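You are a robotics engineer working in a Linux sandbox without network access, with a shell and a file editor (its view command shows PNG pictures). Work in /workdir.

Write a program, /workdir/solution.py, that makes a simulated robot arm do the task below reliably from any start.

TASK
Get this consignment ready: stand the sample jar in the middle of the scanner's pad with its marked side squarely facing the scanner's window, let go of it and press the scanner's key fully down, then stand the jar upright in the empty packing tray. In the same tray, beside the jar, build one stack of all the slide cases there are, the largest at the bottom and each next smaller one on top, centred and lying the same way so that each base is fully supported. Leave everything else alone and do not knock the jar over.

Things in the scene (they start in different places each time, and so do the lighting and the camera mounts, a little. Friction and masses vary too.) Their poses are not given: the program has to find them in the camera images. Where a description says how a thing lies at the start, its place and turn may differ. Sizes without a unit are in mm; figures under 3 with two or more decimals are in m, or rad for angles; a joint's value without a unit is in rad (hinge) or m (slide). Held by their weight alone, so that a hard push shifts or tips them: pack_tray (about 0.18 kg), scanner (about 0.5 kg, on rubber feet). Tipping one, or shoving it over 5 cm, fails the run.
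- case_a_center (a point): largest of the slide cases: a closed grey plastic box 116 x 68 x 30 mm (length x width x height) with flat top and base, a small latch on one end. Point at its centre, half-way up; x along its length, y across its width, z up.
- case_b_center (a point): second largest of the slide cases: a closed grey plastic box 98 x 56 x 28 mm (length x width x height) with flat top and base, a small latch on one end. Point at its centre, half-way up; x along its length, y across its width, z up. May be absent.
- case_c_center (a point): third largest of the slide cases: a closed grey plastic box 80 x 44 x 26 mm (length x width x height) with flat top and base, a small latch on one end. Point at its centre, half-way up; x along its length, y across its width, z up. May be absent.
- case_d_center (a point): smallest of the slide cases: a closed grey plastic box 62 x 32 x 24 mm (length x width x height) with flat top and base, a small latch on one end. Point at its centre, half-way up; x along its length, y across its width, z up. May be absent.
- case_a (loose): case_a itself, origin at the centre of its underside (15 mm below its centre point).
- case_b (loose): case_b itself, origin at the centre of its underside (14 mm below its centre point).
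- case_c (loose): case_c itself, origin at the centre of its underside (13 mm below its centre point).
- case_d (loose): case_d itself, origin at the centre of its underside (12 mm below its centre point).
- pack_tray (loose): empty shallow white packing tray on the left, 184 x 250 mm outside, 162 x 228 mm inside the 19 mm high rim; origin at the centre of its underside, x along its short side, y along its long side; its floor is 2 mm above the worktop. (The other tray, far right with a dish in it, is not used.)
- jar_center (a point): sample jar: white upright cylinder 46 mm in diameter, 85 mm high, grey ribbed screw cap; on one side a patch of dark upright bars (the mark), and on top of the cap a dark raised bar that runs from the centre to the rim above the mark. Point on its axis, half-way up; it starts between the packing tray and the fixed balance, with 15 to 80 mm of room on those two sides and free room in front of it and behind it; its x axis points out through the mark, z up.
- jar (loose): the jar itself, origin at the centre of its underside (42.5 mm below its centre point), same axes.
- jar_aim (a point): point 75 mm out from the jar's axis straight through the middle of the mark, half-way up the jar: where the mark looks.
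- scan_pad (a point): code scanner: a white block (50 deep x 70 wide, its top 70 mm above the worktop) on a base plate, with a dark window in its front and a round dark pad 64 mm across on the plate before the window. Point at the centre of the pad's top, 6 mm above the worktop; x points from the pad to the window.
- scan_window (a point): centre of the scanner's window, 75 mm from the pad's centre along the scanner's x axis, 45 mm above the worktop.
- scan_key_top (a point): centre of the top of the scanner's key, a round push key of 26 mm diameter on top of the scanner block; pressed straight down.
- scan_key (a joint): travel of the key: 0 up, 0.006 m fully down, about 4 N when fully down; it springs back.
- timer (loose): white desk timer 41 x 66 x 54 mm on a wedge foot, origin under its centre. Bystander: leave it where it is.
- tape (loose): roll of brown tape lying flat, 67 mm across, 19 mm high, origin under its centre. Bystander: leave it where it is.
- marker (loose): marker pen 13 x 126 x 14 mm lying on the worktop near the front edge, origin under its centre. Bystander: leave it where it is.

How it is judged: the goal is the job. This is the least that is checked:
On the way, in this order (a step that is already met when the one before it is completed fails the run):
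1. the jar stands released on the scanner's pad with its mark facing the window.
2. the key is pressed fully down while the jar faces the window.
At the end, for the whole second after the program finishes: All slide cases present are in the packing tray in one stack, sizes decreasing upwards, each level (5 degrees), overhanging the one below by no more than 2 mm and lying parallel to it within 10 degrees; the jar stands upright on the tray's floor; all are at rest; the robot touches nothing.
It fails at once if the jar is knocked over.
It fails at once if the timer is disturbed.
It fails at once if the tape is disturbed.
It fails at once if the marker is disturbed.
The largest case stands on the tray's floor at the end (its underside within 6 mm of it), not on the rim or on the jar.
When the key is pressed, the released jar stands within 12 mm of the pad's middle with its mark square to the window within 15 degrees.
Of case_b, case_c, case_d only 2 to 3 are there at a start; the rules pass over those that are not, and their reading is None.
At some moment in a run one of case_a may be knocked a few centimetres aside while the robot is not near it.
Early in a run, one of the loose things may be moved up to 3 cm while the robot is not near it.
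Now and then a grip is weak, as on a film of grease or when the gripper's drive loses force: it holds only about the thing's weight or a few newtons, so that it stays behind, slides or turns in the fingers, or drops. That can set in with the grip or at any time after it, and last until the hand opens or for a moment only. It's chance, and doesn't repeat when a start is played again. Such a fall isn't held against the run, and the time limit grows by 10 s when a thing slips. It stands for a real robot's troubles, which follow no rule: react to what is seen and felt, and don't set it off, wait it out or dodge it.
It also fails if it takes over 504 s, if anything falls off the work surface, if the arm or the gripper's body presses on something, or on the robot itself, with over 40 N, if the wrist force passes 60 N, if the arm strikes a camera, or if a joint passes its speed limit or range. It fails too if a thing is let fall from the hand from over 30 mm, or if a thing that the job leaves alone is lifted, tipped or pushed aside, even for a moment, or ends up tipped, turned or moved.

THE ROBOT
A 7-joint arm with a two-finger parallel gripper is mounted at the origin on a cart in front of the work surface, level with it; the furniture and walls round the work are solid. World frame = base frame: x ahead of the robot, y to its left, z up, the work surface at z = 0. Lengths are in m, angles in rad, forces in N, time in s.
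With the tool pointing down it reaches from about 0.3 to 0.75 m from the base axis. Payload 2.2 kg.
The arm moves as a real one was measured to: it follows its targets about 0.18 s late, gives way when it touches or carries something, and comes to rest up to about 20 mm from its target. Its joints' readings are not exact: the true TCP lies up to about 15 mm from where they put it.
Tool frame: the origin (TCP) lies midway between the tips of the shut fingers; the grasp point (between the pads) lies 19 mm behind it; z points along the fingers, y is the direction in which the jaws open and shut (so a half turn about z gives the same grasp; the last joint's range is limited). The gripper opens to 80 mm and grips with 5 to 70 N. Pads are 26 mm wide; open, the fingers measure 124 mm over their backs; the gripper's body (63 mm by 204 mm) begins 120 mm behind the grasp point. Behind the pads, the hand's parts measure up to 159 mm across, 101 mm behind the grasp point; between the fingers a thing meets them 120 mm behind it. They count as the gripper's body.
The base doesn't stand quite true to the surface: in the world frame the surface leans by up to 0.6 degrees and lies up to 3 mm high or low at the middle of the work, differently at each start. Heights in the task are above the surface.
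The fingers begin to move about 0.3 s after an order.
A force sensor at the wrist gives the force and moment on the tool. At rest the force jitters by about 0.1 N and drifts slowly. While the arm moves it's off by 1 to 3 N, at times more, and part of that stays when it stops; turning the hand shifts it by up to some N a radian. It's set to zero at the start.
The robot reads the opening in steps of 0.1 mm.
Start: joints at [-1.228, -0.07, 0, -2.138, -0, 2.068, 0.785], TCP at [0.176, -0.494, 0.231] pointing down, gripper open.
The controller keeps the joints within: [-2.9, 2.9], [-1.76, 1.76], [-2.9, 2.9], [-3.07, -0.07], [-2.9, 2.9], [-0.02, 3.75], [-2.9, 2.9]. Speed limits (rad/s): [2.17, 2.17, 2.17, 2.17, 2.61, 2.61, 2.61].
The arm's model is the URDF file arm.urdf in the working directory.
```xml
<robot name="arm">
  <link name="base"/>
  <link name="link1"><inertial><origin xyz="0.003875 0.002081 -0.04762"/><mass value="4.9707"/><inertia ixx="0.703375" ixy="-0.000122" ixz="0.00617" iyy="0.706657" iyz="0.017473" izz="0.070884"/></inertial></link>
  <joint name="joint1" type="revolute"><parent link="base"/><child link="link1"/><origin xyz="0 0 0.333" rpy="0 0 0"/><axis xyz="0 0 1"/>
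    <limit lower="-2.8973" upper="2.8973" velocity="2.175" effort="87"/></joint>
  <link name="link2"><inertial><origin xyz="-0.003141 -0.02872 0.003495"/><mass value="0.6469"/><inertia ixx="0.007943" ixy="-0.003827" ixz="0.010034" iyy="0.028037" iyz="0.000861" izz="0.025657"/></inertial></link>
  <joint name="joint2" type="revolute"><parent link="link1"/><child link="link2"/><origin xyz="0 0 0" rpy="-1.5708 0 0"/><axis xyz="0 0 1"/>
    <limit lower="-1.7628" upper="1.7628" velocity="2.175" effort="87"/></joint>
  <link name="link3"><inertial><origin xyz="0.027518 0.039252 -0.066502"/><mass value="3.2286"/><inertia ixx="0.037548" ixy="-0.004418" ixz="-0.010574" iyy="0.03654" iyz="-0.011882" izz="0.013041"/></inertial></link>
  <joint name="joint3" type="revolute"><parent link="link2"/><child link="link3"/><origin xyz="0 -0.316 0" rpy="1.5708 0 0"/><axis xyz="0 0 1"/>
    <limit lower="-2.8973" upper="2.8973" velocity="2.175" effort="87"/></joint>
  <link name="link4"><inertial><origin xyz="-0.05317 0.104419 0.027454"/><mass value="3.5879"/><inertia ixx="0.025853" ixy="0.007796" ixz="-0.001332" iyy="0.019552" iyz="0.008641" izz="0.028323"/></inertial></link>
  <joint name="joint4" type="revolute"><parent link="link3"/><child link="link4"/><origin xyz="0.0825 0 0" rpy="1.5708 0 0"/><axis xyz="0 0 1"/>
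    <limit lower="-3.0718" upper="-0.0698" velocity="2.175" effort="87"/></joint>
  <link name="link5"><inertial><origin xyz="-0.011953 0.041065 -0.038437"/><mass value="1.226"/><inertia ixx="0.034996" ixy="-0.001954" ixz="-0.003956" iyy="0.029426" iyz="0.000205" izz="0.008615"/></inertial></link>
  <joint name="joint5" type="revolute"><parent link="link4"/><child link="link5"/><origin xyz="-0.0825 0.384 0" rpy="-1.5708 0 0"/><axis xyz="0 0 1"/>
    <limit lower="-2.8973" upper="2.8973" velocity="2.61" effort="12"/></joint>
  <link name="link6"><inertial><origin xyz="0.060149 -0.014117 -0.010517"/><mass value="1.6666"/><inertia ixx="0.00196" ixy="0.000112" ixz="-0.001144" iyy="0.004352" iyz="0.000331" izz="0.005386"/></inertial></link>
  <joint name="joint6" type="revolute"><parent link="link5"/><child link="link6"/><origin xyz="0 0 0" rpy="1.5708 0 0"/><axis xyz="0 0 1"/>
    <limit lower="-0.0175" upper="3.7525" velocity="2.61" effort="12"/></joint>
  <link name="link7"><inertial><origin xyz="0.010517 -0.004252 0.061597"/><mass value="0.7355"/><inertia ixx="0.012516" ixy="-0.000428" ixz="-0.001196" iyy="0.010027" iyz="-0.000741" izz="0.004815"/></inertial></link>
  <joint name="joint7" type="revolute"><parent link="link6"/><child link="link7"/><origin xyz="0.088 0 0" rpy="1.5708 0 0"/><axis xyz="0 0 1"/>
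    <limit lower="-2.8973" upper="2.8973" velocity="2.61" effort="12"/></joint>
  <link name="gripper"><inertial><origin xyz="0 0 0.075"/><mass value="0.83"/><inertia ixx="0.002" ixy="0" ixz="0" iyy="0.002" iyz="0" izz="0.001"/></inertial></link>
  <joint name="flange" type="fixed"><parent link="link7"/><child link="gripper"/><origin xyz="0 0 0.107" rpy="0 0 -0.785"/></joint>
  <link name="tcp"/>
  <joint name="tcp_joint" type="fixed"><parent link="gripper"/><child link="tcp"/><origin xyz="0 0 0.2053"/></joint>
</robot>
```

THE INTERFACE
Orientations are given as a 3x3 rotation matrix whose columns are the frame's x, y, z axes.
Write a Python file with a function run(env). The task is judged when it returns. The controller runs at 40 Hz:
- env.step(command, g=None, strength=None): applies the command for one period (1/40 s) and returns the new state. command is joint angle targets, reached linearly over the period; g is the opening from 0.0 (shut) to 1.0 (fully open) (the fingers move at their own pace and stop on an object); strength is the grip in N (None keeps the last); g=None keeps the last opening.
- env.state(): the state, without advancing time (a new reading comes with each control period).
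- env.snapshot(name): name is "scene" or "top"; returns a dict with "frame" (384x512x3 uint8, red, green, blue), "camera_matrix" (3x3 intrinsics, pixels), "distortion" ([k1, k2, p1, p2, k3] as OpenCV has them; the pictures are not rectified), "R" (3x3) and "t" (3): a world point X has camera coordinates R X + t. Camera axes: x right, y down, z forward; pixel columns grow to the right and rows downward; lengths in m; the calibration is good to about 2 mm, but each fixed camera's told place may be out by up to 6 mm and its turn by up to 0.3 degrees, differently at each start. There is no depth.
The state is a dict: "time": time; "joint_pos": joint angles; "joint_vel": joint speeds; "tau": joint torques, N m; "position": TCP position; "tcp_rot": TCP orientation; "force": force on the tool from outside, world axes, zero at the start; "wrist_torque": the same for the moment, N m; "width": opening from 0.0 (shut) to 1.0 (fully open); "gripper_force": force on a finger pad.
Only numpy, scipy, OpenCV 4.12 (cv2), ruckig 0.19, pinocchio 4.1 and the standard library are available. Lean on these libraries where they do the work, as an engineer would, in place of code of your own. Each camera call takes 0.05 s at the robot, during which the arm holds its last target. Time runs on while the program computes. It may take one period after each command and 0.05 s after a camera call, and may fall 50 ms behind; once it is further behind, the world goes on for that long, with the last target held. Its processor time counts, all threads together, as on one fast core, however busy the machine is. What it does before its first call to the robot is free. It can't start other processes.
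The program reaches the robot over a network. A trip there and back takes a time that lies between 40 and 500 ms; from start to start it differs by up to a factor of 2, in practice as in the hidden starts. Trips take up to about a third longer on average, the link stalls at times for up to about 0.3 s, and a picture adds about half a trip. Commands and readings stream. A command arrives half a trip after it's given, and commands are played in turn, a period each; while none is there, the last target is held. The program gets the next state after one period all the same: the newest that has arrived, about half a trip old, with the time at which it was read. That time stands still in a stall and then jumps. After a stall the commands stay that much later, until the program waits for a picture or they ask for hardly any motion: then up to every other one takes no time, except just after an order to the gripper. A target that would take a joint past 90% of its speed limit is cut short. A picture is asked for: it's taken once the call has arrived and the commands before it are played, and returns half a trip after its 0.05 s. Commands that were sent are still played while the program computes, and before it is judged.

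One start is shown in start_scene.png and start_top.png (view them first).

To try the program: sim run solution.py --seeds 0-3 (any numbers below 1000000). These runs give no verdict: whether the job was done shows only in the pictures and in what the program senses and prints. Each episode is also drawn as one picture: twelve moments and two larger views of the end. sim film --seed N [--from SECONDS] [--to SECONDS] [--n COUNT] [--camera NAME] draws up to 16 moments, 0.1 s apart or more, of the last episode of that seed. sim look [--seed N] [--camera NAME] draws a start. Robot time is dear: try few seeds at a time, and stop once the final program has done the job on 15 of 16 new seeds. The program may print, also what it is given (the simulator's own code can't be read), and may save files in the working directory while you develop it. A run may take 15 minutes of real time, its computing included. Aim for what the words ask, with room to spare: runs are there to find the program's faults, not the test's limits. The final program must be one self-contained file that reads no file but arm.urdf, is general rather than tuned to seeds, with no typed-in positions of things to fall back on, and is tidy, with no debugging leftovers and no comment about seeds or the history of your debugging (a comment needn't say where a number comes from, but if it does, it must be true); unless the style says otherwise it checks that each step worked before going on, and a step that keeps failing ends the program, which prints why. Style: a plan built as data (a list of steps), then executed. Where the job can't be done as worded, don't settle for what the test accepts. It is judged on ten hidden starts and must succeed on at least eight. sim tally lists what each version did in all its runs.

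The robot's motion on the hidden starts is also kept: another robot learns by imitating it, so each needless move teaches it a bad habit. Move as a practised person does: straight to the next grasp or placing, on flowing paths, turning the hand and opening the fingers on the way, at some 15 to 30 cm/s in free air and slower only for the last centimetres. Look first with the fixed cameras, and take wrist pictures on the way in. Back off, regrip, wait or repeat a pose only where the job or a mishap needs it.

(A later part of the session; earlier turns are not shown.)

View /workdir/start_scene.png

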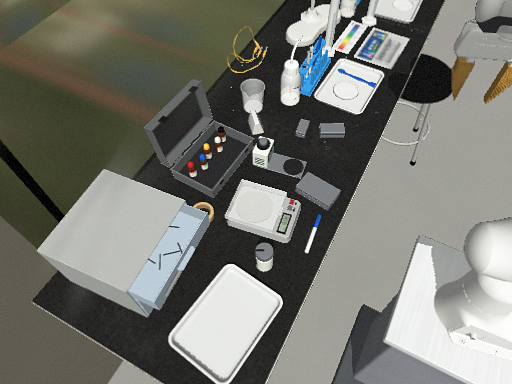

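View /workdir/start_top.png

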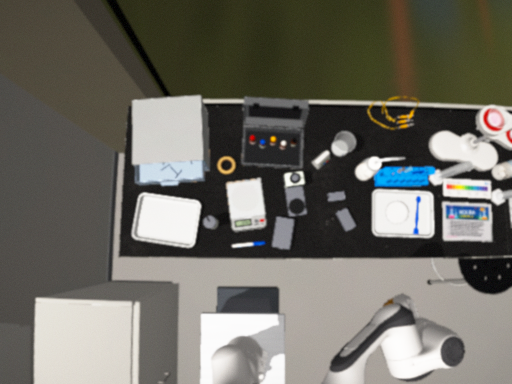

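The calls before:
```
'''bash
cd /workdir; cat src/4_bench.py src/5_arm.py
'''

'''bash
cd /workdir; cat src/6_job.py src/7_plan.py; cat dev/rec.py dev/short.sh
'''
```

```text
# ---------------------------------------------------------------- the bench

FREE_POSE = np.array([0.02, 0.02, 0.3])     # prior sigma of a pose that only the picture decides
FALLEN_POSE = np.r_[FREE_POSE, 0.02, 0.25, 0.25]
KNOCK_REACH = 0.08
CLUTTER_HEIGHT = 0.056                      # assumed for whatever has no model: the timer's height


class Bench:
    """What is known to stand where."""

    def __init__(self):
        self.vision = Vision()
        self.things = {}
        self.cases = []                     # those present, the largest first
        self.held = None
        self.clutter = None                 # where the things without a model are

    def __getitem__(self, name):
        return self.things[name]

    def load_on(self, thing):
        """Everything that stands on a thing."""
        above = [t for t in self.things.values() if t.base is thing]
        return above + [t for a in above for t in self.load_on(a)]

    @property
    def loose(self):
        """The things that the job moves."""
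        return [self["jar"], *self.cases]

    @property
    def watched(self):
        """The tray and what is in it, but for the middle of the stack, which hardly shows."""
        tray = self["tray"]
        return [tray, *(t for t in self.load_on(tray) if t.base is tray or not self.load_on(t))]

    def under(self, thing):
        """The cases below a thing."""
        return [thing.base, *self.under(thing.base)] if thing.base in self.cases else []

    def clear_view(self, picture, thing, arm_clear):
        """Mask of the pixels where neither the arm nor another thing can hide this one."""
        def distance(t):
            return np.linalg.norm(np.r_[t.pose[:2], t.level + t.size[2] / 2] - picture.centre)
        flat = thing.name in ("tray", "scanner")
        front = [t for t in self.things.values()
                 if t is not thing and t.name not in ("tray", "drawers") and t.top > thing.level + 0.007
                 and t is not thing.base and (flat or distance(t) < distance(thing))]
        solids = [solid for t in front for solid in self.vision.solids(t)]
        return arm_clear & self.vision.clear_of(picture, solids, 1)

    def arm_clear(self, picture):
        return self.vision.clear_of(picture, self.vision.arm_solids(picture))

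    def survey(self, scene, top):
        """Find everything in the first pair of pictures."""
        if self.vision.see_hand([scene, top], reach=12) < 0.5:
            raise StepFailed("the hand is not where the cameras should show it")
        left, right = [0.15, 0.45], [-0.15, -0.45]
        for thing, strips in ((make_tray(), [0.35]), (make_balance(), [0]), (make_scanner(), right + left),
                              (make_jar(), left), *((make_case(n), right + left) for n in CASE_SIZES)):
            pictures = [top] if thing.name == "balance" else [top, scene]
            if self.find(thing, pictures, strips):
                self.things[thing.name] = thing
            elif thing.name not in list(CASE_SIZES)[1:]:
                raise StepFailed(f"the {thing.name} is not in the pictures")
        self.cases = [self[name] for name in CASE_SIZES if name in self.things]
        self.read_mark([scene, top], {p: self.arm_clear(p) for p in (scene, top)})
        self.find_drawers(top)
        self.map_clutter(top)
        self.first_pictures = scene, top

    def refind(self, thing, pictures):
        """Search widely for a thing, in any posture and at any height.

        Returns the best (stand-in, its pose with rise, roll and pitch), or None.
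        """
        vision = self.vision
        now = {p.camera: p for p in pictures}
        scene, top = (now[first.camera].without_edges_of(first) for first in self.first_pictures)
        clear = {p: self.arm_clear(p) & vision.clear_of(p, [s for t in self.loose if not t.lost
                                                            for s in vision.solids(t)], 0) for p in (scene, top)}
        on_side = pin.rpy.rpyToMatrix(*((np.pi / 2, 0, 0) if thing in self.cases else (0, np.pi / 2, 0)))
        best, most = None, 0.62
        for body in thing.tumbled(np.eye(3)), thing.tumbled(on_side):
            seen = {p: vision.sightings(p, body, clear[p]) for p in (top, scene)}
            for _, found in vision.search(seen[top], thing.pose[:2], np.array([0.15, 0.2]), body.turns, 3):
                pixel = top.project(np.r_[found[:2], body.size[2]][None], vision.calibration)
                for rise in 0.0, 0.024, 0.048:
                    xy = top.unproject(pixel, rise + body.size[2], vision.calibration)[0]
                    fit = vision.fit_from_afar(seen[top] + seen[scene], np.r_[xy, found[2], rise, 0, 0], FALLEN_POSE, 3)
                    if fit.quality > 0.4:
                        fit = vision.fit(seen[top] + seen[scene], fit.pose, FALLEN_POSE)
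                    print("    cand", body.size.round(3), round(_, 2), rise, fit.pose.round(3), round(fit.quality, 2), fit.doubt.round(4))  # DEV
                    if fit.quality > most and fit.doubt[:2].max() < 0.003 and fit.pose[3] > -0.006:
                        best, most = (body, fit.pose), fit.quality
        return best

    def free_view(self, picture, but=None):
        """Mask of the pixels that no known thing accounts for."""
        known = [np.vstack(self.vision.solids(t)) for t in self.things.values()
                 if t is not but and t.name != "drawers"]
        return self.vision.clear_of(picture, known, 0) & self.arm_clear(picture)

    def find(self, thing, pictures, strips):
        """Search strips of the bench in the first picture and confirm in all."""
        vision = self.vision
        free = vision.sightings(pictures[0], thing, self.free_view(pictures[0]))
        for y in strips:
            half = np.array([np.ptp(BENCH_X) / 2, 0.16])
            for score, pose in vision.search(free, np.array([np.mean(BENCH_X), y]), half, thing.turns, 3):
                if score < 0.45:
                    break
                thing.pose = pose
                seen = [vision.sightings(p, thing, self.clear_view(p, thing, self.arm_clear(p)))
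                        for p in pictures]
                fit = vision.fit(seen[0], pose, FREE_POSE)
                if fit.quality > 0.6 and len(pictures) > 1:
                    fit = vision.fit_from_afar(sum(seen, []), fit.pose, FREE_POSE, 5 if self.things else 8)
                if fit.quality > 0.7:
                    thing.pose = fit.pose
                    if len(pictures) > 1:
                        vision.adopt(fit)
                    return True
        return False

    def find_drawers(self, top):
        """The tall drawer unit behind the tray, which the hand has to keep clear of."""
        drawers, tray = make_drawers(), self["tray"]
        sightings = self.vision.sightings(top, drawers, self.arm_clear(top))
        centre = tray.pose[:2] + (tray.size[0], 0)
        _, drawers.pose = self.vision.search(sightings, centre, np.array([0.12, 0.25]), drawers.turns)[0]
        self.things[drawers.name] = drawers

    def map_clutter(self, top):
        """Note whatever stands out from the worktop and has no model."""
        light = top.rgb.max(2)
        worktop = cv2.morphologyEx(light, cv2.MORPH_OPEN, np.ones((61, 61)))
        free = cv2.erode(self.free_view(top), np.ones((7, 7)))
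        xy = top.unproject(np.argwhere((light - worktop > 70) & (free > 0))[:, ::-1], 0.015,
                           self.vision.calibration)
        self.clutter = cKDTree(xy)

    def read_mark(self, pictures, arm_clear):
        jar = self["jar"]
        yaw = self.vision.mark_direction(jar, [(p, self.clear_view(p, jar, arm_clear[p])) for p in pictures])
        print("    mark", None if yaw is None else np.degrees(wrap(yaw - jar.pose[2])).round(1))  # DEV
        if yaw is not None:
            jar.pose[2] = yaw

    def share_in_view(self, picture, thing, arm_clear):
        sightings = self.vision.sightings(picture, thing, self.clear_view(picture, thing, arm_clear))
        args = self.vision.calibration, thing.pose
        return sum(len(s.edge(*args).pixels) for s in sightings) / \
            sum(len(s.whole_edge(*args).pixels) for s in sightings)

    def shift(self, thing, pose, level):
        """Give a thing a new place; what stands on it goes along."""
        for t in self.load_on(thing):
            t.pose = np.r_[pose[:2] + turned(thing.local(t.pose[:2]), pose[2]),
                           t.pose[2] + pose[2] - thing.pose[2]]
            t.level += level - thing.level
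        thing.pose, thing.level = pose, level

    def search_near(self, thing, pictures, arm_clear):
        """The best fit within a knock's distance, on edges that the cases below do not explain."""
        vision, seen = self.vision, []
        for p in pictures:
            clear = self.clear_view(p, thing, arm_clear[p])
            if thing.base in self.cases:
                outside = vision.clear_of(p, [vision.solids(t)[0] for t in self.under(thing)], 1)
                lid = 255 - vision.clear_of(p, [vision.solids(thing.base)[0][1::2]], 0)
                p = p.with_edges_only_in(outside | cv2.erode(lid, np.ones((3, 3))))
            seen.append(vision.sightings(p, thing, clear))
        yaws = thing.pose[2] + (thing.turns if thing in self.cases else thing.turns / 3)
        poses = [pose for sightings in seen
                 for _, pose in vision.search(sightings, thing.pose[:2], np.full(2, KNOCK_REACH), yaws, 2)]
        fits = [vision.fit(sum(seen, []), pose, FREE_POSE) for pose in poses]
        return max(fits, key=lambda fit: fit.quality * (fit.doubt[:2].max() < 0.002))

    def track(self, thing, pictures, arm_clear):
        """Measure a thing again, at its last place or near it. Returns whether it was seen.

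        Where the hand has stacked a case is known better than shadows let the pictures tell, so
        there only a clear difference counts. What should be in plain view and is not is lost.
        """
        vision, on_case = self.vision, thing.base in self.cases
        seen = [vision.sightings(p, thing, self.clear_view(p, thing, arm_clear[p])) for p in pictures]
        fit = vision.fit(sum(seen, []), thing.pose, FREE_POSE)
        first = fit.quality  # DEV
        share = max(self.share_in_view(p, thing, arm_clear[p]) for p in pictures)
        doubtful = fit.quality < (0.6 if on_case else 0.7)
        if doubtful and share > 0.2 and (len(pictures) > 1 or not on_case):
            other = self.search_near(thing, pictures, arm_clear)
            if other.doubt[:2].max() < 0.002 and other.quality > max(fit.quality + 0.15, 0.55 if on_case else 0.65):
                fit, doubtful = other, False
        print(f"   track {thing.name} share {share:.2f} q {first:.2f} {fit.quality:.2f} doubt {fit.doubt[:2].max() * 1e3:.1f} moved "  # DEV
              f"{np.round((fit.pose - thing.pose) * [1e3, 1e3, 57.3], 1)}")  # DEV
        enough = 0.35 if thing.stacked and len(pictures) > 1 else 0.55
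        found = fit.quality > enough and fit.doubt[:2].max() < 0.003 and share > 0.15
        thing.lost = not found and (thing.lost or share > 0.4)
        if not found:
            return False
        if thing in self.cases:
            corners = thing.solids[0][:, :2]
            moved = np.linalg.norm(fit.pose[:2] + turned(corners, fit.pose[2]) - thing.at(corners), axis=1).max()
            clear_difference = moved > (0.008 if self.load_on(thing) else 0.005)
            if thing.base is None or not doubtful and (clear_difference or not thing.stacked):
                for t in self.load_on(thing):
                    t.stacked = False
                self.shift(thing, fit.pose, thing.level)
        else:
            thing.pose = np.r_[fit.pose[:2], thing.pose[2] if thing.name == "jar" else fit.pose[2]]
        thing.stacked = thing in self.cases and thing.base is not None
        if thing.name == "jar":
            self.read_mark(pictures, arm_clear)
        return True

    def blocks(self, ignore):
        """Each obstacle as (thing, centre, half size) of a box in the thing's frame."""
        return [(t, (s.max(0) + s.min(0)) / 2, np.ptp(s, axis=0) / 2)
                for t in self.things.values() if t not in ignore for s in t.solids]

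    def clearance(self, xy, z, target):
        """The least distance from points, z above the worktop, to any obstacle; negative inside.

        The target does not count, nor do the cases stacked with it or in the tray.
        """
        ignore = [target, *self.load_on(target), *self.under(target)]
        if target in self.cases:
            ignore += [t for t in self.load_on(self["tray"]) if t in self.cases and t.top <= z.min()]
        gaps = [np.maximum(self.clutter.query(xy)[0], z - CLUTTER_HEIGHT)]
        for thing, centre, half in self.blocks(ignore):
            out = abs(np.c_[thing.local(xy), z - thing.level] - centre) - half
            gaps.append(np.linalg.norm(np.maximum(out, 0), axis=1) + np.minimum(out.max(1), 0))
        return np.min(gaps)

    def heights(self, xy, reach_up, margin, ignore):
        """The height of the tallest thing within a margin of each point, bar what hangs above its reach."""
        near = np.isfinite(self.clutter.query(xy, distance_upper_bound=margin)[0])
        height = near * CLUTTER_HEIGHT
        for thing, centre, half in self.blocks(ignore):
            near = (abs(thing.local(xy) - centre[:2]) < half[:2] + margin).all(-1)
            near &= thing.level + centre[2] - half[2] < reach_up
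            height = np.maximum(height, near * (thing.level + centre[2] + half[2]))
        return height


# ---------------------------------------------------------------- the arm

# The servo, as fitted to the arm's responses: springs and dampers in the joints and at the
# flange, and the torque each joint needs to slide forwards and backwards.
JOINT_STIFFNESS, FLANGE_STIFFNESS = np.diag([40, 30, 50, 25, 35, 25, 10]), np.diag([400] * 3 + [15] * 3)
JOINT_DAMPING, FLANGE_DAMPING = np.diag([4, 6, 5, 5, 3, 2, 1]), np.diag([37] * 3 + [2] * 3)
ROTOR_INERTIA = np.array([0.18, 0.30, 0.15, 0.12, 0.05, 0.05, 0.045])
SLIDE_FORWARDS = np.array([0.70, -0.97, 0.0, 1.50, 0.0, 0.78, 0.505])
SLIDE_BACKWARDS = np.array([-0.60, -2.85, 0.0, -0.33, 0.0, -0.76, -0.374])
DRIVEN, IDLE = [0, 1, 3, 5, 6], [2, 4]      # friction holds joints 3 and 5 where they are
PITCH_OF_JOINTS = np.array([0, 1, 0, -1, 0, -1, 0])
WRIST_RANGE = 2.7                           # of the last joint, with room to spare
FINGER_DELAY, FINGER_SPEED = 0.3, 0.065
GRIP_FORCE, BRAKING = 40, 1.2


def ramp(length, speed, acceleration, braking=None, duration=None):
    """A jerk-limited run from 0 to 1 over a length, sampled every period."""
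    if abs(length) < 1e-5:
        return np.ones(1)
    task, run = ruckig.InputParameter(1), ruckig.Trajectory(1)
    task.target_position, task.max_velocity = [abs(length)], [speed]
    task.max_acceleration, task.min_acceleration = [acceleration], [-(braking or acceleration)]
    task.max_jerk, task.minimum_duration = [5 * acceleration], duration
    ruckig.Ruckig(1).calculate(task, run)
    times = np.arange(1, np.ceil(run.duration / PERIOD) + 1) * PERIOD
    return np.array([run.at_time(min(t, run.duration))[0][0] for t in times]) / abs(length)


def placed(run, start, count):
    """A ramp on a time line of `count` periods, beginning at `start`."""
    return np.r_[np.zeros(start), run, np.ones(count)][:count]


class Arm:
    """Plays paths of hand poses (x, y, z, yaw, pitch), given in the calibrated world."""

    def __init__(self, env, vision):
        self.env, self.vision = env, vision
        self.state = env.state()
        self.q = np.array(self.state["joint_pos"])      # where the joints should be
        self.sliding = np.zeros(7)                      # which way each joint last slid, -1 to 1
        self.opening = FULL_OPENING
        self.load = 0.0                                 # weight carried
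        self.push = 0.0                                 # downward force asked for

    def pose_at(self, q):
        frame = self.vision.arm_frame(q)
        yaw = np.arctan2(frame.rotation[1, 0], frame.rotation[0, 0])
        unwound = q[0] + np.pi / 4 - q[6]
        pitch = PITCH_OF_JOINTS @ (q + self.vision.calibration[JOINTS])
        return np.r_[frame.translation, unwound + wrap(yaw - unwound), pitch]

    @property
    def pose(self):
        return self.pose_at(self.q)

    @property
    def measured_pose(self):
        return self.pose_at(self.state["joint_pos"])

    @property
    def width(self):
        return self.state["width"] * FULL_OPENING

    @property
    def lift(self):
        """The upward force on the hand."""
        return self.state["force"][2]

    @staticmethod
    def can_turn_to(xy, yaw):
        return abs(np.arctan2(xy[1], xy[0]) + np.pi / 4 - yaw) < WRIST_RANGE

    def joints_for(self, pose, q):
        q = q.copy()
        for _ in range(30):
            miss = pose - self.pose_at(q)
            if abs(miss).max() < 1e-6:
                return q
            slopes = np.vstack([jacobian(q)[[0, 1, 2, 5]], PITCH_OF_JOINTS])[:, DRIVEN]
            q[DRIVEN] += np.linalg.solve(slopes, miss).clip(-0.4, 0.4)
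        raise StepFailed(f"the pose {pose.round(3)} is out of reach")

    def step(self, q=None, velocity=np.zeros(7), acceleration=np.zeros(7)):
        """One period: aim past q by what the servo needs to overcome friction, drag and load."""
        q = self.q if q is None else q
        moved, self.q = q - self.q, q
        self.sliding += (np.sign(moved) - self.sliding) * np.minimum(1 - np.exp(-abs(moved) / 3e-4), 0.3)
        j = jacobian(q, "gripper")
        torque = (SLIDE_FORWARDS * (1 + self.sliding) + SLIDE_BACKWARDS * (1 - self.sliding)) / 2
        torque += (JOINT_DAMPING + j.T @ FLANGE_DAMPING @ j) @ velocity + j[2] * (self.load - self.push)
        torque += pin.rnea(MODEL, DATA, q, velocity, acceleration) + ROTOR_INERTIA * acceleration
        torque -= pin.computeGeneralizedGravity(MODEL, DATA, q)
        target = q + np.linalg.solve(JOINT_STIFFNESS + j.T @ FLANGE_STIFFNESS @ j, torque)
        self.state = self.env.step(target, self.opening / FULL_OPENING, GRIP_FORCE)

    def play(self, path, openings=None, stop=None):
        """Follow a path, ordering `openings` at their indices. Brakes and returns True on `stop()`."""
        pace, at, last = 1.0, 0.0, len(path)
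        path, openings = np.vstack([self.pose, path]), dict(openings or {})
        before, now = self.q, self.q
        while at < last and pace > 0:
            if pace < 1 or (stop and stop()):
                stride = np.linalg.norm((path[int(at) + 1] - path[int(at)]) * (1, 1, 1, 0.15, 0.15))
                pace = max(pace - BRAKING * PERIOD ** 2 / (stride + 1e-9), 0)
            at = min(at + pace, last)
            k = min(int(at), last - 1)
            after = self.joints_for(path[k] + (at - k) * (path[k + 1] - path[k]), now)
            for index in [i for i in openings if i <= at and pace == 1]:
                self.opening = openings.pop(index)
            self.step(now, (after - before) / (2 * PERIOD), (after - 2 * now + before) / PERIOD ** 2)
            before, now = now, after
        self.step(now)
        return pace < 1

    def wait_for(self, condition, seconds):
        for _ in range(round(seconds / PERIOD)):
            if condition():
                return True
            self.step()
        return condition()

    def wait(self, seconds):
        self.wait_for(lambda: False, seconds)

    def push_with(self, force, seconds, stop=lambda: False):
        """Change the downward push gradually. Returns True on `stop()`."""
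        for self.push in np.linspace(self.push, force, round(seconds / PERIOD) + 1)[1:]:
            self.step()
            if stop():
                return True
        return False

    def picture(self, camera):
        shot = self.env.snapshot(camera)
        self.state = self.env.state()
        self.q = self.q.copy()
        self.q[IDLE] = self.state["joint_pos"][IDLE]
        return camera, shot, self.state
```

```text
# ---------------------------------------------------------------- skills

CRUISE_SPEED, TURN_SPEED, RISE_SPEED, SINK_SPEED = 0.27, 1.55, 0.18, 0.14
SET_DOWN_SPEED, PRESS_SPEED = 0.018, 0.028
SIDE_MARGIN, TOP_MARGIN, CRUISE_MARGIN = 0.012, 0.012, 0.028
TOUCH_FORCE, KEY_FORCE, BUMP_FORCE = 1.6, 7.0, 7.0
FEEL_DEPTH, INNER_REACH = 0.020, 0.38
SCENE_FIRST, TOP_FIRST, BOTH = [["scene"], ["top"]], [["top"], ["scene"]], [["top", "scene"]]
NEAR = 0.16                         # a thing just seen this near the hand needs no second look


@dataclass
class Spot:
    """Where a thing is to stand. Its yaw is None if any will do."""
    xy: np.ndarray
    yaw: float
    level: float
    base: Thing


@dataclass
class Grasp:
    """How the hand holds a thing."""
    turn: float                     # the hand's yaw less the thing's
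    shift: float                    # of the thing's centre along the hand's x axis
    height: float                   # of the fingertips above its underside
    width: float
    opening: float                  # of the fingers as they pass it


class Job:
    """The skills that the plan's steps use."""

    def __init__(self, env):
        self.bench = Bench()
        self.vision = self.bench.vision
        self.arm = Arm(env, self.vision)
        self.grasp = None
        self.origin = None          # the spot that the held thing came from
        self.rest_lift = 0.0        # the force sensor's reading with nothing in or against the hand
        self.pictures = []          # of the latest look
        self.just_seen = set()

    # ---- looking

    def take(self, cameras):
        return [Picture(*shot) for shot in [self.arm.picture(camera) for camera in cameras]]

    def survey(self):
        self.pictures = self.take(CAMERA)
        self.bench.survey(*self.pictures)

    def look(self, needed, also=(), batches=SCENE_FIRST):
        """Calibrate on the hand and measure things again, with the top camera too if need be."""
        bench, arm = self.bench, self.arm
        arm.wait(2 * PERIOD)
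        self.pictures, self.just_seen = [], set()
        things = sorted({*needed, *also} - set(self.carried_things()), key=lambda t: (t.level, t.name))
        for cameras in batches:
            new = self.take(cameras)
            self.pictures += new
            if bench.held:
                self.mind_grip()
                arm.load = np.clip(self.rest_lift - arm.lift, 0, 4)
            else:
                self.rest_lift = arm.lift
            before = arm.pose  # DEV
            hq = self.vision.see_hand(new, 5, [s for t in self.carried_things() for s in self.vision.solids(t)])
            print(f"  look {list(cameras)} t={arm.state['time']:.1f} hand q {hq:.2f} corr {np.round((arm.pose - before) * 1e3, 1)}"  # DEV
                  f" err {np.round((arm.measured_pose - arm.pose) * 1e3, 1)} load {arm.load:.2f}")  # DEV
            arm_clear = {p: bench.arm_clear(p) for p in self.pictures}
            self.just_seen |= {t for t in things if t not in self.just_seen
                               and bench.track(t, self.pictures, arm_clear)}
            if self.just_seen >= set(needed) and not any(t.lost for t in things):
                break

    def view_from(self, pose, picture):
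        """The mask of what the arm would leave clear in a picture if the hand were at that pose."""
        expected = copy(picture)
        expected.q, expected.opening = self.arm.joints_for(pose, self.arm.q), self.arm.opening
        return self.bench.arm_clear(expected)

    def viewpoint(self, over, thing, back=None):
        """The pose nearest to `over`, on the way in, from which the scene camera sees a thing."""
        scene, bench = self.bench.first_pictures[0], self.bench
        back = self.arm.pose[:2] - over[:2] if back is None else back
        unhindered = bench.share_in_view(scene, thing, self.vision.clear_of(scene, []))
        best, most = over, -1
        for short, up in ((0, 0), (0, 0.025), (0.04, 0.01), (0.07, 0.015), (0.10, 0.02), (0.13, 0.025)):
            pose = over + np.r_[back * min(short / (np.linalg.norm(back) + 1e-9), 1), up, 0, 0]
            pose[2] = max(pose[2], self.safe_heights(pose[None])[0] + TOP_MARGIN)
            share = bench.share_in_view(scene, thing, self.view_from(pose, scene)) / max(unhindered, 0.1)
            if share > most + 0.1:
                best, most = pose, share
            if share > 0.5:
                break
        return best

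    def step_aside(self, xy):
        """Move the hand just far enough for both cameras to see a place."""
        arm, best, most = self.arm, None, -1
        place = disc(0.09, [0.03], xy)
        for reach, side in product((0.12, 0.2, 0.3), (-1, 1)):
            y = xy[1] + side * reach
            pose = np.r_[min(xy[0], 0.5), y, max(arm.pose[2], 0.16), arm.pose[3], 0]
            if abs(y) < 0.5 and arm.can_turn_to(pose, pose[3]):
                share = min(sample(self.view_from(pose, p), p.project(place, self.vision.calibration)).mean()
                            for p in self.bench.first_pictures) / 255
                share -= np.linalg.norm(pose[:2] - arm.pose[:2])
                if share > most:
                    best, most = pose, share
        self.travel(best)

    def refind(self, thing):
        """Look for a thing that has fallen or been thrown out of place."""
        bench = self.bench
        self.step_aside(thing.pose[:2])
        self.look([], [bench["tray"], *bench.loose], BOTH)
        if thing in self.just_seen:
            return
        thing.lost = True
        found = bench.refind(thing, self.pictures)
        if found is None:
            raise StepFailed(f"the {thing.name} is nowhere to be seen")
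        body, pose = found
        print("  refound", body.size, pose.round(3))  # DEV
        if not np.allclose(body.size, thing.size):
            raise StepFailed(f"the {thing.name} lies on its side")
        centre = self.vision.resting_frame(pose, 0).act(np.array([0, 0, thing.size[2] / 2]))
        thing.pose, thing.level = np.r_[centre[:2], pose[2]], centre[2] - self.vision.worktop(centre) - thing.size[2] / 2
        thing.base, thing.lost, thing.stacked = None, False, False
        self.just_seen.add(thing)

    # ---- moving

    def carried_things(self):
        held = self.bench.held
        return [held, *self.bench.load_on(held)] if held else []

    def carry_along(self):
        """Bring the held thing's place up to date with the hand's."""
        hand, grasp = self.arm.measured_pose, self.grasp
        self.bench.shift(self.bench.held, np.r_[hand[:2] + turned((grasp.shift, 0), hand[3]), hand[3] - grasp.turn],
                         hand[2] - self.vision.worktop(hand) - grasp.height)

    def safe_heights(self, poses, opening=0.0):
        """For each pose, the lowest z at which the hand and what it holds pass over everything."""
        points, held = hand_points(max(opening, self.arm.opening, self.arm.width)), self.bench.held
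        if held:
            underside = box(*np.linspace(-held.size[:2] / 2, held.size[:2] / 2, 5).T, [-self.grasp.height])
            underside[:, :2] = turned(underside[:, :2], -self.grasp.turn) + (self.grasp.shift, 0)
            points = np.vstack([points, underside])
        xy = np.array([pose[:2] + turned(points[:, :2], pose[3]) for pose in poses])
        reach_up = max(poses[:, 2].max(), 0.125) + 0.030 + points[:, 2]
        heights = self.bench.heights(xy, reach_up, SIDE_MARGIN, self.carried_things())
        return (heights - points[:, 2]).max(1) + self.vision.worktop(poses.T)

    def route(self, start, goal, opening):
        """Poses from start to goal, straight or bowed round tall things, and their safe heights."""
        distance = np.linalg.norm((goal - start)[:2])
        shares = np.linspace(0, 1, int(max(distance, 0.1 * abs(goal[3] - start[3])) / 0.01) + 2)[:, None]
        routes = []
        for bow in (0, 0.04, 0.08) if distance > 0.3 else (0,):
            poses = start + shares * (goal - start) - np.sin(np.pi * shares) * (bow, 0, 0, 0, 0)
            safe = self.safe_heights(poses, opening) + TOP_MARGIN
            if bow == 0 or np.linalg.norm(poses[:, :2], axis=1).min() > INNER_REACH:
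                routes.append((max(safe.max(), start[2], goal[2]) + 0.4 * bow, bow, safe))
            if routes[0][0] < 0.095:
                break
        return min(routes, key=lambda route: route[0])[1:]

    def path_to(self, goal, opening=None, sink_speed=RISE_SPEED):
        """An arc to a pose: up, across and down, overlapping as far as the things below allow.

        Returns the path and the finger orders for it. The fingers widen at once and have done so
        before the descent; they narrow only when they are clear of what they have let go.
        """
        start, widen = self.arm.pose, 0 if opening is None else opening - self.arm.opening
        move = goal - start
        bow, safe = self.route(start, goal, opening or 0)
        length = max(np.linalg.norm(move[:2]), abs(move[3]) * CRUISE_SPEED / TURN_SPEED, 1e-4)
        fingers = (FINGER_DELAY / 2 + widen / FINGER_SPEED) * (widen > 0.002)
        across = ramp(length, CRUISE_SPEED, 0.6, duration=fingers or None)
        safe = np.maximum(safe[:-1], safe[1:])[np.minimum(across * (len(safe) - 1), len(safe) - 2).astype(int)]
        leaving, arriving = across * length < 0.002, (1 - across) * length < 0.002
        safe[leaving & ~arriving | arriving & (np.arange(1, len(across) + 1) * PERIOD > fingers - 0.2)] = -1
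        cruise = max(safe.max() + (CRUISE_MARGIN - TOP_MARGIN) * (length > 0.15), start[2], goal[2])
        up = ramp(cruise - start[2], RISE_SPEED, 0.6)
        quickest = ramp(cruise - goal[2], sink_speed, 0.5, 0.25)
        count = len(up) + len(across) + len(quickest)
        risen = start[2] + (cruise - start[2]) * placed(up, 0, count)
        begin = next(k for k in range(len(up) + 1) if (risen[k:k + len(across)] >= safe - 1e-6).all())
        # The descent starts as early as it may: spread out if that is safe, else late and short.
        end = begin + len(across)
        descents = [(ramp(cruise - goal[2], sink_speed, 0.5, 0.25, periods * PERIOD), end - periods)
                    for periods in range(len(across), len(quickest), -10)]
        descents += [(quickest, k) for k in range(max(end - len(quickest), 0), count)]
        for down, sink in descents:
            z = risen + (goal[2] - cruise) * placed(down, sink, count)
            if (z[begin:end] >= safe - 1e-6).all():
                break
        shares = placed(across, begin, count)[:, None]
        path = start + shares * move - np.sin(np.pi * shares) * (bow, 0, 0, 0, 0)
        path[:, 2] = z
        path = path[:max(len(up), end, sink + len(down))]
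        return path, {0 if widen > 0 else min(begin + leaving.sum(), len(path)): opening} if widen else {}

    def dropped(self):
        return self.bench.held is not None and self.arm.width < self.grasp.width - 0.008

    def grip_is_weak(self):
        return self.bench.held is not None and self.arm.state["gripper_force"] < 0.6 * GRIP_FORCE

    def mind_grip(self):
        """Follow the held thing while it is there. Returns whether it is gone."""
        if self.bench.held and not self.dropped():
            self.carry_along()
        return self.dropped()

    def check_still_held(self):
        if self.dropped():
            thing, origin = self.bench.held, self.origin
            if np.linalg.norm(thing.pose[:2] - origin.xy) < 0.02:
                self.bench.shift(thing, np.r_[origin.xy, origin.yaw], origin.level)
                thing.base = origin.base
            else:
                self.bench.shift(thing, thing.pose, 0.0)
                thing.lost = True
            self.bench.held, self.arm.load, self.arm.push, self.just_seen = None, 0.0, 0.0, set()
            raise StepFailed(f"the {thing.name} slipped out of the fingers")

    def travel(self, goal, opening=None):
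        """Move through free air, setting the fingers on the way and minding what they hold."""
        arm, thing = self.arm, self.bench.held

        def stop():
            return self.mind_grip() or (self.grip_is_weak() and np.linalg.norm(arm.pose[:2] - self.origin.xy) < 0.04)
        if arm.play(*self.path_to(goal, opening), stop) and not self.dropped():
            self.put_back()
            raise StepFailed(f"the grip on the {thing.name} went weak")
        self.check_still_held()

    def put_back(self):
        """Lower the held thing straight to where it came from, and let go."""
        arm, thing, origin = self.arm, self.bench.held, self.origin
        goal = self.hand_pose(origin.xy, origin.yaw, origin.level, self.grasp)
        lifted = np.linalg.norm((arm.pose - goal)[:3])
        arm.play(*self.path_to(goal, sink_speed=SINK_SPEED),
                 lambda: self.dropped() or arm.lift - self.rest_lift > BUMP_FORCE)
        self.check_still_held()
        self.bench.shift(thing, np.r_[origin.xy, origin.yaw], origin.level)
        thing.base = origin.base
        self.just_seen = {thing} if lifted < 0.015 else set()
        self.let_go(self.grasp.opening)

    def feel_down(self, goal, creep_height, creep_speed, force):
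        """Creep down to where contact is expected and push until it pushes back with a force.

        Returns the readings (z, force) along the way.
        """
        arm, felt = self.arm, []
        path, _ = self.path_to(goal + (0, 0, creep_height, 0, 0), sink_speed=SINK_SPEED)
        creep, begin = ramp(creep_height + 0.001, creep_speed, 0.2), max(len(path) - 10, 0)
        count = max(begin + len(creep), len(path))
        path = np.vstack([path, np.tile(path[-1], (count, 1))])[:count]
        path[:, 2] -= (creep_height + 0.001) * placed(creep, begin, count)

        def touched():
            felt.append((arm.measured_pose[2], arm.lift - self.rest_lift + arm.load))
            moving = abs(arm.state["joint_vel"]).max() > 0.1
            slides = self.grip_is_weak() and felt[-1][0] < goal[2] - 0.002
            pushed = np.mean(felt[-3:], 0)[1] > (BUMP_FORCE if moving else force)
            return self.mind_grip() or slides or pushed and felt[-1][0] < goal[2] + 0.06
        further = path[-1] - ramp(FEEL_DEPTH, SET_DOWN_SPEED, 0.2)[:, None] * (0, 0, FEEL_DEPTH, 0, 0)
        met = (arm.play(path, stop=touched) or arm.push_with(force + 2.0, 0.3, touched) or arm.wait_for(touched, 0.8)
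               or arm.play(further, stop=touched) or arm.wait_for(touched, 0.8))
        self.check_still_held()
        if not met:
            arm.push_with(0, 0.2)
            raise StepFailed("nothing pushes back where the hand should meet something")
        return np.array(felt)

    # ---- grasping

    def hand_pose(self, xy, yaw, level, grasp):
        """The hand's pose when it holds a thing that stands so."""
        hand_yaw = yaw + grasp.turn
        return np.r_[xy - turned((grasp.shift, 0), hand_yaw),
                     self.vision.worktop(xy) + level + grasp.height, hand_yaw, 0]
< truncated lines 290-334 >
...s long side
            unseen = thing not in self.just_seen and thing.name == "jar"
            return abs(yaw - now) + 1.5 * (height > heights[0]) + 5 * max(hidden - 0.5, 0) * unseen, turn, height
        best, least = None, np.inf
        for base_cost, turn, height in sorted(preference(*option) for option in product(turns, heights)):
            if base_cost >= least:
                break
            grasps = [(100 * abs(shift) + 200 * (gaps[0] - gap),
                       Grasp(turn, shift, height, width, min(width + 2 * gap, FULL_OPENING)))
                      for shift, gap in product(shifts, gaps)]
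            cost, pose, grasp = self.cheapest([(base_cost + extra, self.grasp_pose(thing, g), g)
                                               for extra, g in grasps], thing)
            if cost < least:
                placing_cost, place, _ = self.best_placing(thing, spot, grasp, pose[3])
                if place is not None and spot.yaw is not None and thing not in self.bench.cases:
                    placing_cost -= abs(wrap(spot.yaw - thing.pose[2])) / 2   # the same for every grasp
                if cost + placing_cost < least:
                    best, least = grasp, cost + placing_cost
        if best is None:
            raise StepFailed(f"the wrist cannot turn far enough for the {thing.name}")
        return best

    def above(self, pose, top):
        """The pose raised until the hand, or what it holds, is well above that height."""
        hanging = self.grasp.height if self.bench.held else 0
        return np.r_[pose[:2], self.vision.worktop(pose) + top + hanging + CRUISE_MARGIN, pose[3:]]

    def approach(self, thing, spot, also, batches=SCENE_FIRST):
        """Bring the hand near a thing and measure it there, unless that has just been done."""
        if thing.lost:
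            return self.refind(thing)
        if thing in self.just_seen and np.linalg.norm(thing.pose[:2] - self.arm.pose[:2]) < NEAR:
            return
        grasp = self.choose_grasp(thing, spot)
        top = max(t.top for t in (thing, *self.bench.load_on(thing)))
        self.travel(self.viewpoint(self.above(self.grasp_pose(thing, grasp), top), thing), grasp.opening)
        neighbours = [t for t in self.bench.cases if np.linalg.norm(t.pose[:2] - thing.pose[:2]) < 0.13]
        self.look([thing], [*also, *(t for t in neighbours if not t.lost)], batches)
        if thing not in self.just_seen:
            self.refind(thing)

    def pick(self, thing, grasp):
        """Go down round a thing and grip it."""
        arm, goal = self.arm, self.grasp_pose(thing, grasp)
        self.just_seen = set()
        path, orders = self.path_to(goal, grasp.opening, SINK_SPEED)
        orders[max(len(path) - round(0.6 * FINGER_DELAY / PERIOD), 1)] = 0.0

        def bumped():
            return arm.lift - self.rest_lift > BUMP_FORCE and arm.pose[2] < arm.measured_pose[2] and \
                np.linalg.norm(arm.measured_pose[:2] - goal[:2]) < 0.02

        def closed():
            return arm.state["gripper_force"] > 0.8 * GRIP_FORCE or arm.width < grasp.width - 0.008
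        print(f"  pick {thing.name} shift {grasp.shift:.3f} h {grasp.height} open {grasp.opening:.3f} room {self.room(goal, grasp.opening, thing) * 1e3:.0f}")  # DEV
        trouble = None
        if arm.play(path, orders, bumped) or arm.wait_for(lambda: closed() or bumped(), 1.6) and bumped():
            trouble = "a finger struck something beside"
        elif not closed():
            trouble = "the grip is weak on"
        elif abs(arm.width - grasp.width + 0.002) > 0.004:
            trouble = "the fingers did not close on the width of"
        hand = arm.measured_pose
        print(f"  gripped {thing.name} t={arm.state['time']:.1f} w {arm.width * 1e3:.1f} F {arm.state['gripper_force']:.1f} "  # DEV
              f"err {np.round((hand - goal) * 1e3, 1)} fz {arm.lift - self.rest_lift:.1f}")  # DEV
        if trouble:
            self.let_go(grasp.opening)
            raise StepFailed(f"{trouble} the {thing.name}")
        self.grasp = replace(grasp, turn=grasp.turn if thing in self.bench.cases else hand[3] - thing.pose[2],
                             shift=turned(thing.pose[:2] - hand[:2], -hand[3])[0],
                             height=grasp.height + hand[2] - goal[2])
        self.origin = Spot(thing.pose[:2], thing.pose[2], thing.level, thing.base)
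        self.bench.held, thing.base, thing.stacked = thing, None, False

    def let_go(self, opening):
        """Open the fingers and, while they respond, stop pushing down."""
        arm, held = self.arm, self.bench.held
        arm.opening, self.bench.held = opening, None
        relief = np.array([0, 0, max(arm.measured_pose[2] - arm.pose[2], 0), 0, 0])
        start, push, load = arm.pose, arm.push, arm.load
        for share in ramp(1, 9, 60, duration=FINGER_DELAY + 0.22):
            arm.push, arm.load = push * (1 - share), load * (1 - share)
            arm.step(arm.joints_for(start + share * relief, arm.q))
        if not held:
            arm.wait_for(lambda: arm.width > opening - 0.004, 2.0)

    def set_down(self, spot):
        """Lower the held thing until the spot bears it, and let go."""
        thing = self.bench.held
        goal = self.best_placing(thing, spot, self.grasp, self.arm.pose[3])[1]
        self.feel_down(goal, 0.006, SET_DOWN_SPEED, TOUCH_FORCE)
        print(f"  set {thing.name} t={self.arm.state['time']:.1f} err {np.round((self.arm.measured_pose - goal) * 1e3, 1)} "  # DEV
              f"ref {(self.arm.pose - goal)[2] * 1e3:.1f} fz {self.arm.lift - self.rest_lift:.1f} room {self.room(goal, self.grasp.opening, thing) * 1e3:.0f}")  # DEV
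        self.carry_along()
        self.bench.shift(thing, thing.pose, spot.level)
        thing.base, thing.stacked = spot.base, thing in self.bench.cases
        self.just_seen = set()
        self.let_go(self.grasp.opening)

    def press(self, key):
        """Push the key down with the shut fingers, and check that it gave way and then bottomed."""
        bottom = key - (0, 0, KEY_TRAVEL, 0, 0)
        z, force = self.feel_down(bottom, KEY_TRAVEL + 0.005, PRESS_SPEED, KEY_FORCE).T
        self.arm.push_with(0, 0.15)
        travel = z[force < 2.0][-1] - z[-1]
        print(f"  key travel {travel * 1e3:.1f} bottom {(z[-1] - key[2]) * 1e3:.1f} F {force[-1]:.1f}")  # DEV
        if travel < KEY_TRAVEL / 2 or abs(bottom[2] - z[-1]) > 0.007:
            raise StepFailed("the key did not go down under the fingers")


# ---------------------------------------------------------------- the plan

JAR_IN_TRAY, STACK_IN_TRAY = (0, 0.068), (-0.005, -0.052)        # in the tray's frame
MAX_TRIES = 5


@dataclass(eq=False)
class Put:
    """Move a thing onto another. Subclasses say exactly where, and when it stands well."""
    thing: Thing
    base: Thing

    def __str__(self):
        return f"put the {self.thing.name} on the {self.base.name}"

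    def done(self, job):
        return self.thing.base is self.base and not self.thing.lost and self.stands_well(job)

    def find_thing(self, job):
        """Bring the hand to the thing and look at it, and at the tray in passing."""
        job.approach(self.thing, self.spot(), also=job.bench.watched)

    def check_base(self, job, hover):
        """Carry the thing to its base and see that this is where it was."""
        job.travel(job.viewpoint(hover, self.base))
        job.look([self.base], also=job.bench.under(self.base)[-1:])

    def perform(self, job, still_due):
        self.find_thing(job)
        if not still_due():
            return
        job.pick(self.thing, job.choose_grasp(self.thing, self.spot()))
        spot = self.spot()
        if np.linalg.norm(spot.xy - job.origin.xy) > NEAR:
            goal = job.best_placing(self.thing, spot, job.grasp, job.arm.pose[3])[1]
            self.check_base(job, job.above(goal, spot.level))
            job.check_still_held()
            if self.base.lost:
                raise StepFailed(f"the {self.base.name} is not where it was")
        job.set_down(self.spot())


@dataclass(eq=False)
class PutOnPad(Put):
    scan: "PressKey"

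    def spot(self):
        return Spot(self.base.pose[:2], self.base.pose[2], PAD_LEVEL, self.base)

    def done(self, job):
        return self.scan.pressed or super().done(job)

    def stands_well(self, job):
        return np.linalg.norm(self.base.local(self.thing.pose[:2])) < 0.007 and \
            abs(wrap(self.thing.pose[2] - self.base.pose[2])) < np.radians(9)

    def find_thing(self, job):
        job.approach(self.thing, self.spot(), also=[], batches=BOTH)


class PutInTray(Put):
    def spot(self):
        is_jar = self.thing.name == "jar"
        return Spot(self.base.at(JAR_IN_TRAY if is_jar else STACK_IN_TRAY),
                    None if is_jar else self.base.pose[2], TRAY_FLOOR, self.base)

    def check_base(self, job, hover):
        if self.thing.name == "jar":
            job.travel(hover)
            job.look([self.base], batches=TOP_FIRST)

    def stands_well(self, job):
        """Wholly on the tray's floor, and with room for the hand to go on stacking."""
        thing, cases = self.thing, job.bench.cases
        outline = self.base.local(thing.at(thing.solids[0][:, :2]))
        if (abs(outline) > TRAY_INSIDE / 2 - 0.006).any(): print('   near wall', thing.name, abs(outline).max(0))  # DEV
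        if (abs(outline) > TRAY_INSIDE / 2 + 0.001).any():
            return False
        waiting = [c for c in cases[1:] if c not in job.bench.load_on(cases[0])]
        if thing is cases[0] and waiting:
            level = max(t.top for t in (thing, *job.bench.load_on(thing)))
            grasp = Grasp(0, 0, 0.008, waiting[0].size[1], waiting[0].size[1] + 0.020)
            return job.room(job.hand_pose(thing.pose[:2], thing.pose[2], level, grasp), grasp.opening, thing) > 0.004
        return True


class PutOnCase(Put):
    def spot(self):
        return Spot(self.base.pose[:2], self.base.pose[2], self.base.top, self.base)

    def stands_well(self, job):
        return (abs(self.base.local(self.thing.pose[:2])) < (0.006, 0.004)).all() and \
            abs(wrap(self.thing.pose[2] - self.base.pose[2], np.pi)) < np.radians(4)


@dataclass(eq=False)
class PressKey:
    scanner: Thing
    jar: Thing
    pressed: bool = False

    def __str__(self):
        return "press the scanner's key"

    def done(self, job):
        return self.pressed

    def key(self, job):
        xy = self.scanner.at(KEY_OFFSET)
        return np.r_[xy, job.vision.worktop(xy) + KEY_TOP, job.arm.pose[3], 0]

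    def perform(self, job, still_due):
        job.travel(job.above(self.key(job), KEY_TOP), opening=0.0)
        job.look([self.jar, self.scanner], also=[job.bench["tray"]])
        print("  on pad", (self.scanner.local(self.jar.pose[:2]) * 1e3).round(1), np.degrees(wrap(self.jar.pose[2] - self.scanner.pose[2])).round(1))  # DEV
        if still_due():
            job.press(self.key(job))
            self.pressed = True


@dataclass(eq=False)
class Withdraw:
    """Take the hand away, and look whether everything stands as it should."""
    checked_at: np.ndarray = None

    def __str__(self):
        return "withdraw and check the tray"

    def done(self, job):
        return self.checked_at is job.arm.q

    def perform(self, job, still_due):
        bench = job.bench
        job.travel(job.above(job.arm.pose, bench.cases[-1].top + 0.02) + (0, -0.22, 0, 0, 0))
        job.look(bench.watched)
        for a, b in zip(bench.cases, bench.cases[1:]):  # DEV
            print("  final", b.name, (a.local(b.pose[:2]) * 1e3).round(1), np.degrees(wrap(a.pose[2] - b.pose[2], np.pi)).round(1))  # DEV
        if not job.just_seen >= {t for t in bench.watched if not t.lost}:
            raise StepFailed("the cameras do not show all that is in the tray")
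        self.checked_at = job.arm.q


def make_plan(bench):
    jar, scanner, tray, cases = bench["jar"], bench["scanner"], bench["tray"], bench.cases
    scan = PressKey(scanner, jar)
    return [PutOnPad(jar, scanner, scan),
            scan,
            PutInTray(jar, tray),
            PutInTray(cases[0], tray),
            *(PutOnCase(upper, lower) for lower, upper in zip(cases, cases[1:])),
            Withdraw()]


def execute(job, plan):
    """Always work on the first step that is not done, so that a spoilt one is done again."""
    def due():
        return next((step for step in plan if not step.done(job)), None)

    tries, reason = Counter(), {}
    while step := due():
        tries[step] += 1
        if tries[step] > MAX_TRIES:
            raise StepFailed(f"cannot {step}: {reason.get(step, 'the result does not pass its check')}")
        print(f"{job.arm.state['time']:5.1f} s  {step}")
        try:
            step.perform(job, still_due=lambda: due() is step)
        except StepFailed as failure:
            reason[step] = failure
            print(f"         {failure}")
            if job.bench.held:
                job.put_back()


def run(env):
    job = Job(env)
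    try:
        job.survey()
        execute(job, make_plan(job.bench))
        print(f"{job.arm.state['time']:5.1f} s  done")
    except StepFailed as failure:
        print(f"stopped: {failure}")

# ---- development recorder
_run = run
def run(env):
    import pickle, traceback, time
    log = []
    class Rec:
        def step(self, q, g=None, strength=None):
            s = env.step(q, g, strength); log.append(('step', np.array(q), g, s)); return s
        def state(self):
            s = env.state(); log.append(('state', s)); return s
        def snapshot(self, n):
            d = env.snapshot(n); log.append(('snap', n, d)); return d
    try:
        _run(Rec())
    except Exception:
        print(traceback.format_exc())
    finally:
        d = env.snapshot('scene'); t = env.snapshot('top'); log.append(('end', d, t, env.state()))
        name = 'run_%d_%d.pkl' % (abs(int(1e5 * d['t'][0])), len(log))
        pickle.dump(log, open('/workdir/data/' + name, 'wb'))
        S = [(l[2], l[3]) for l in log if l[0] == 'step']; t0 = None; w = None; n = 0
        for g, s in S:
            F = s['gripper_force']
            if t0 is None and g == 0 and F > 35: t0 = s['time']; n += 1
            if t0 is not None and w is None and F < 24 and g == 0: w = s
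            if w is not None and (F > 30 or g > 0 or s['width'] < w['width'] - .1):
                print('WEAK %.2f s after grip at t=%.1f, lasted %.2f, %s, pos %s' % (w['time'] - t0, w['time'], s['time'] - w['time'], 'back' if F > 30 else 'opened' if g > 0 else 'DROPPED', s['position'].round(3)))
                if F <= 30: t0 = None
                w = None
            if g > 0 and F < 5: t0 = None
        print('GRIPS', n)
        print('LOG', name)
grep -v -e ' look ' -e ' cand ' -e 'drawn' $1 | awk '/track/ && $6>0.74 && $7>0.74 && !/XX/ {n=split($0,a,/[][]/); split(a[2],b," "); if (b[1]^2+b[2]^2<12) next} {print}' | cut -c1-140
```

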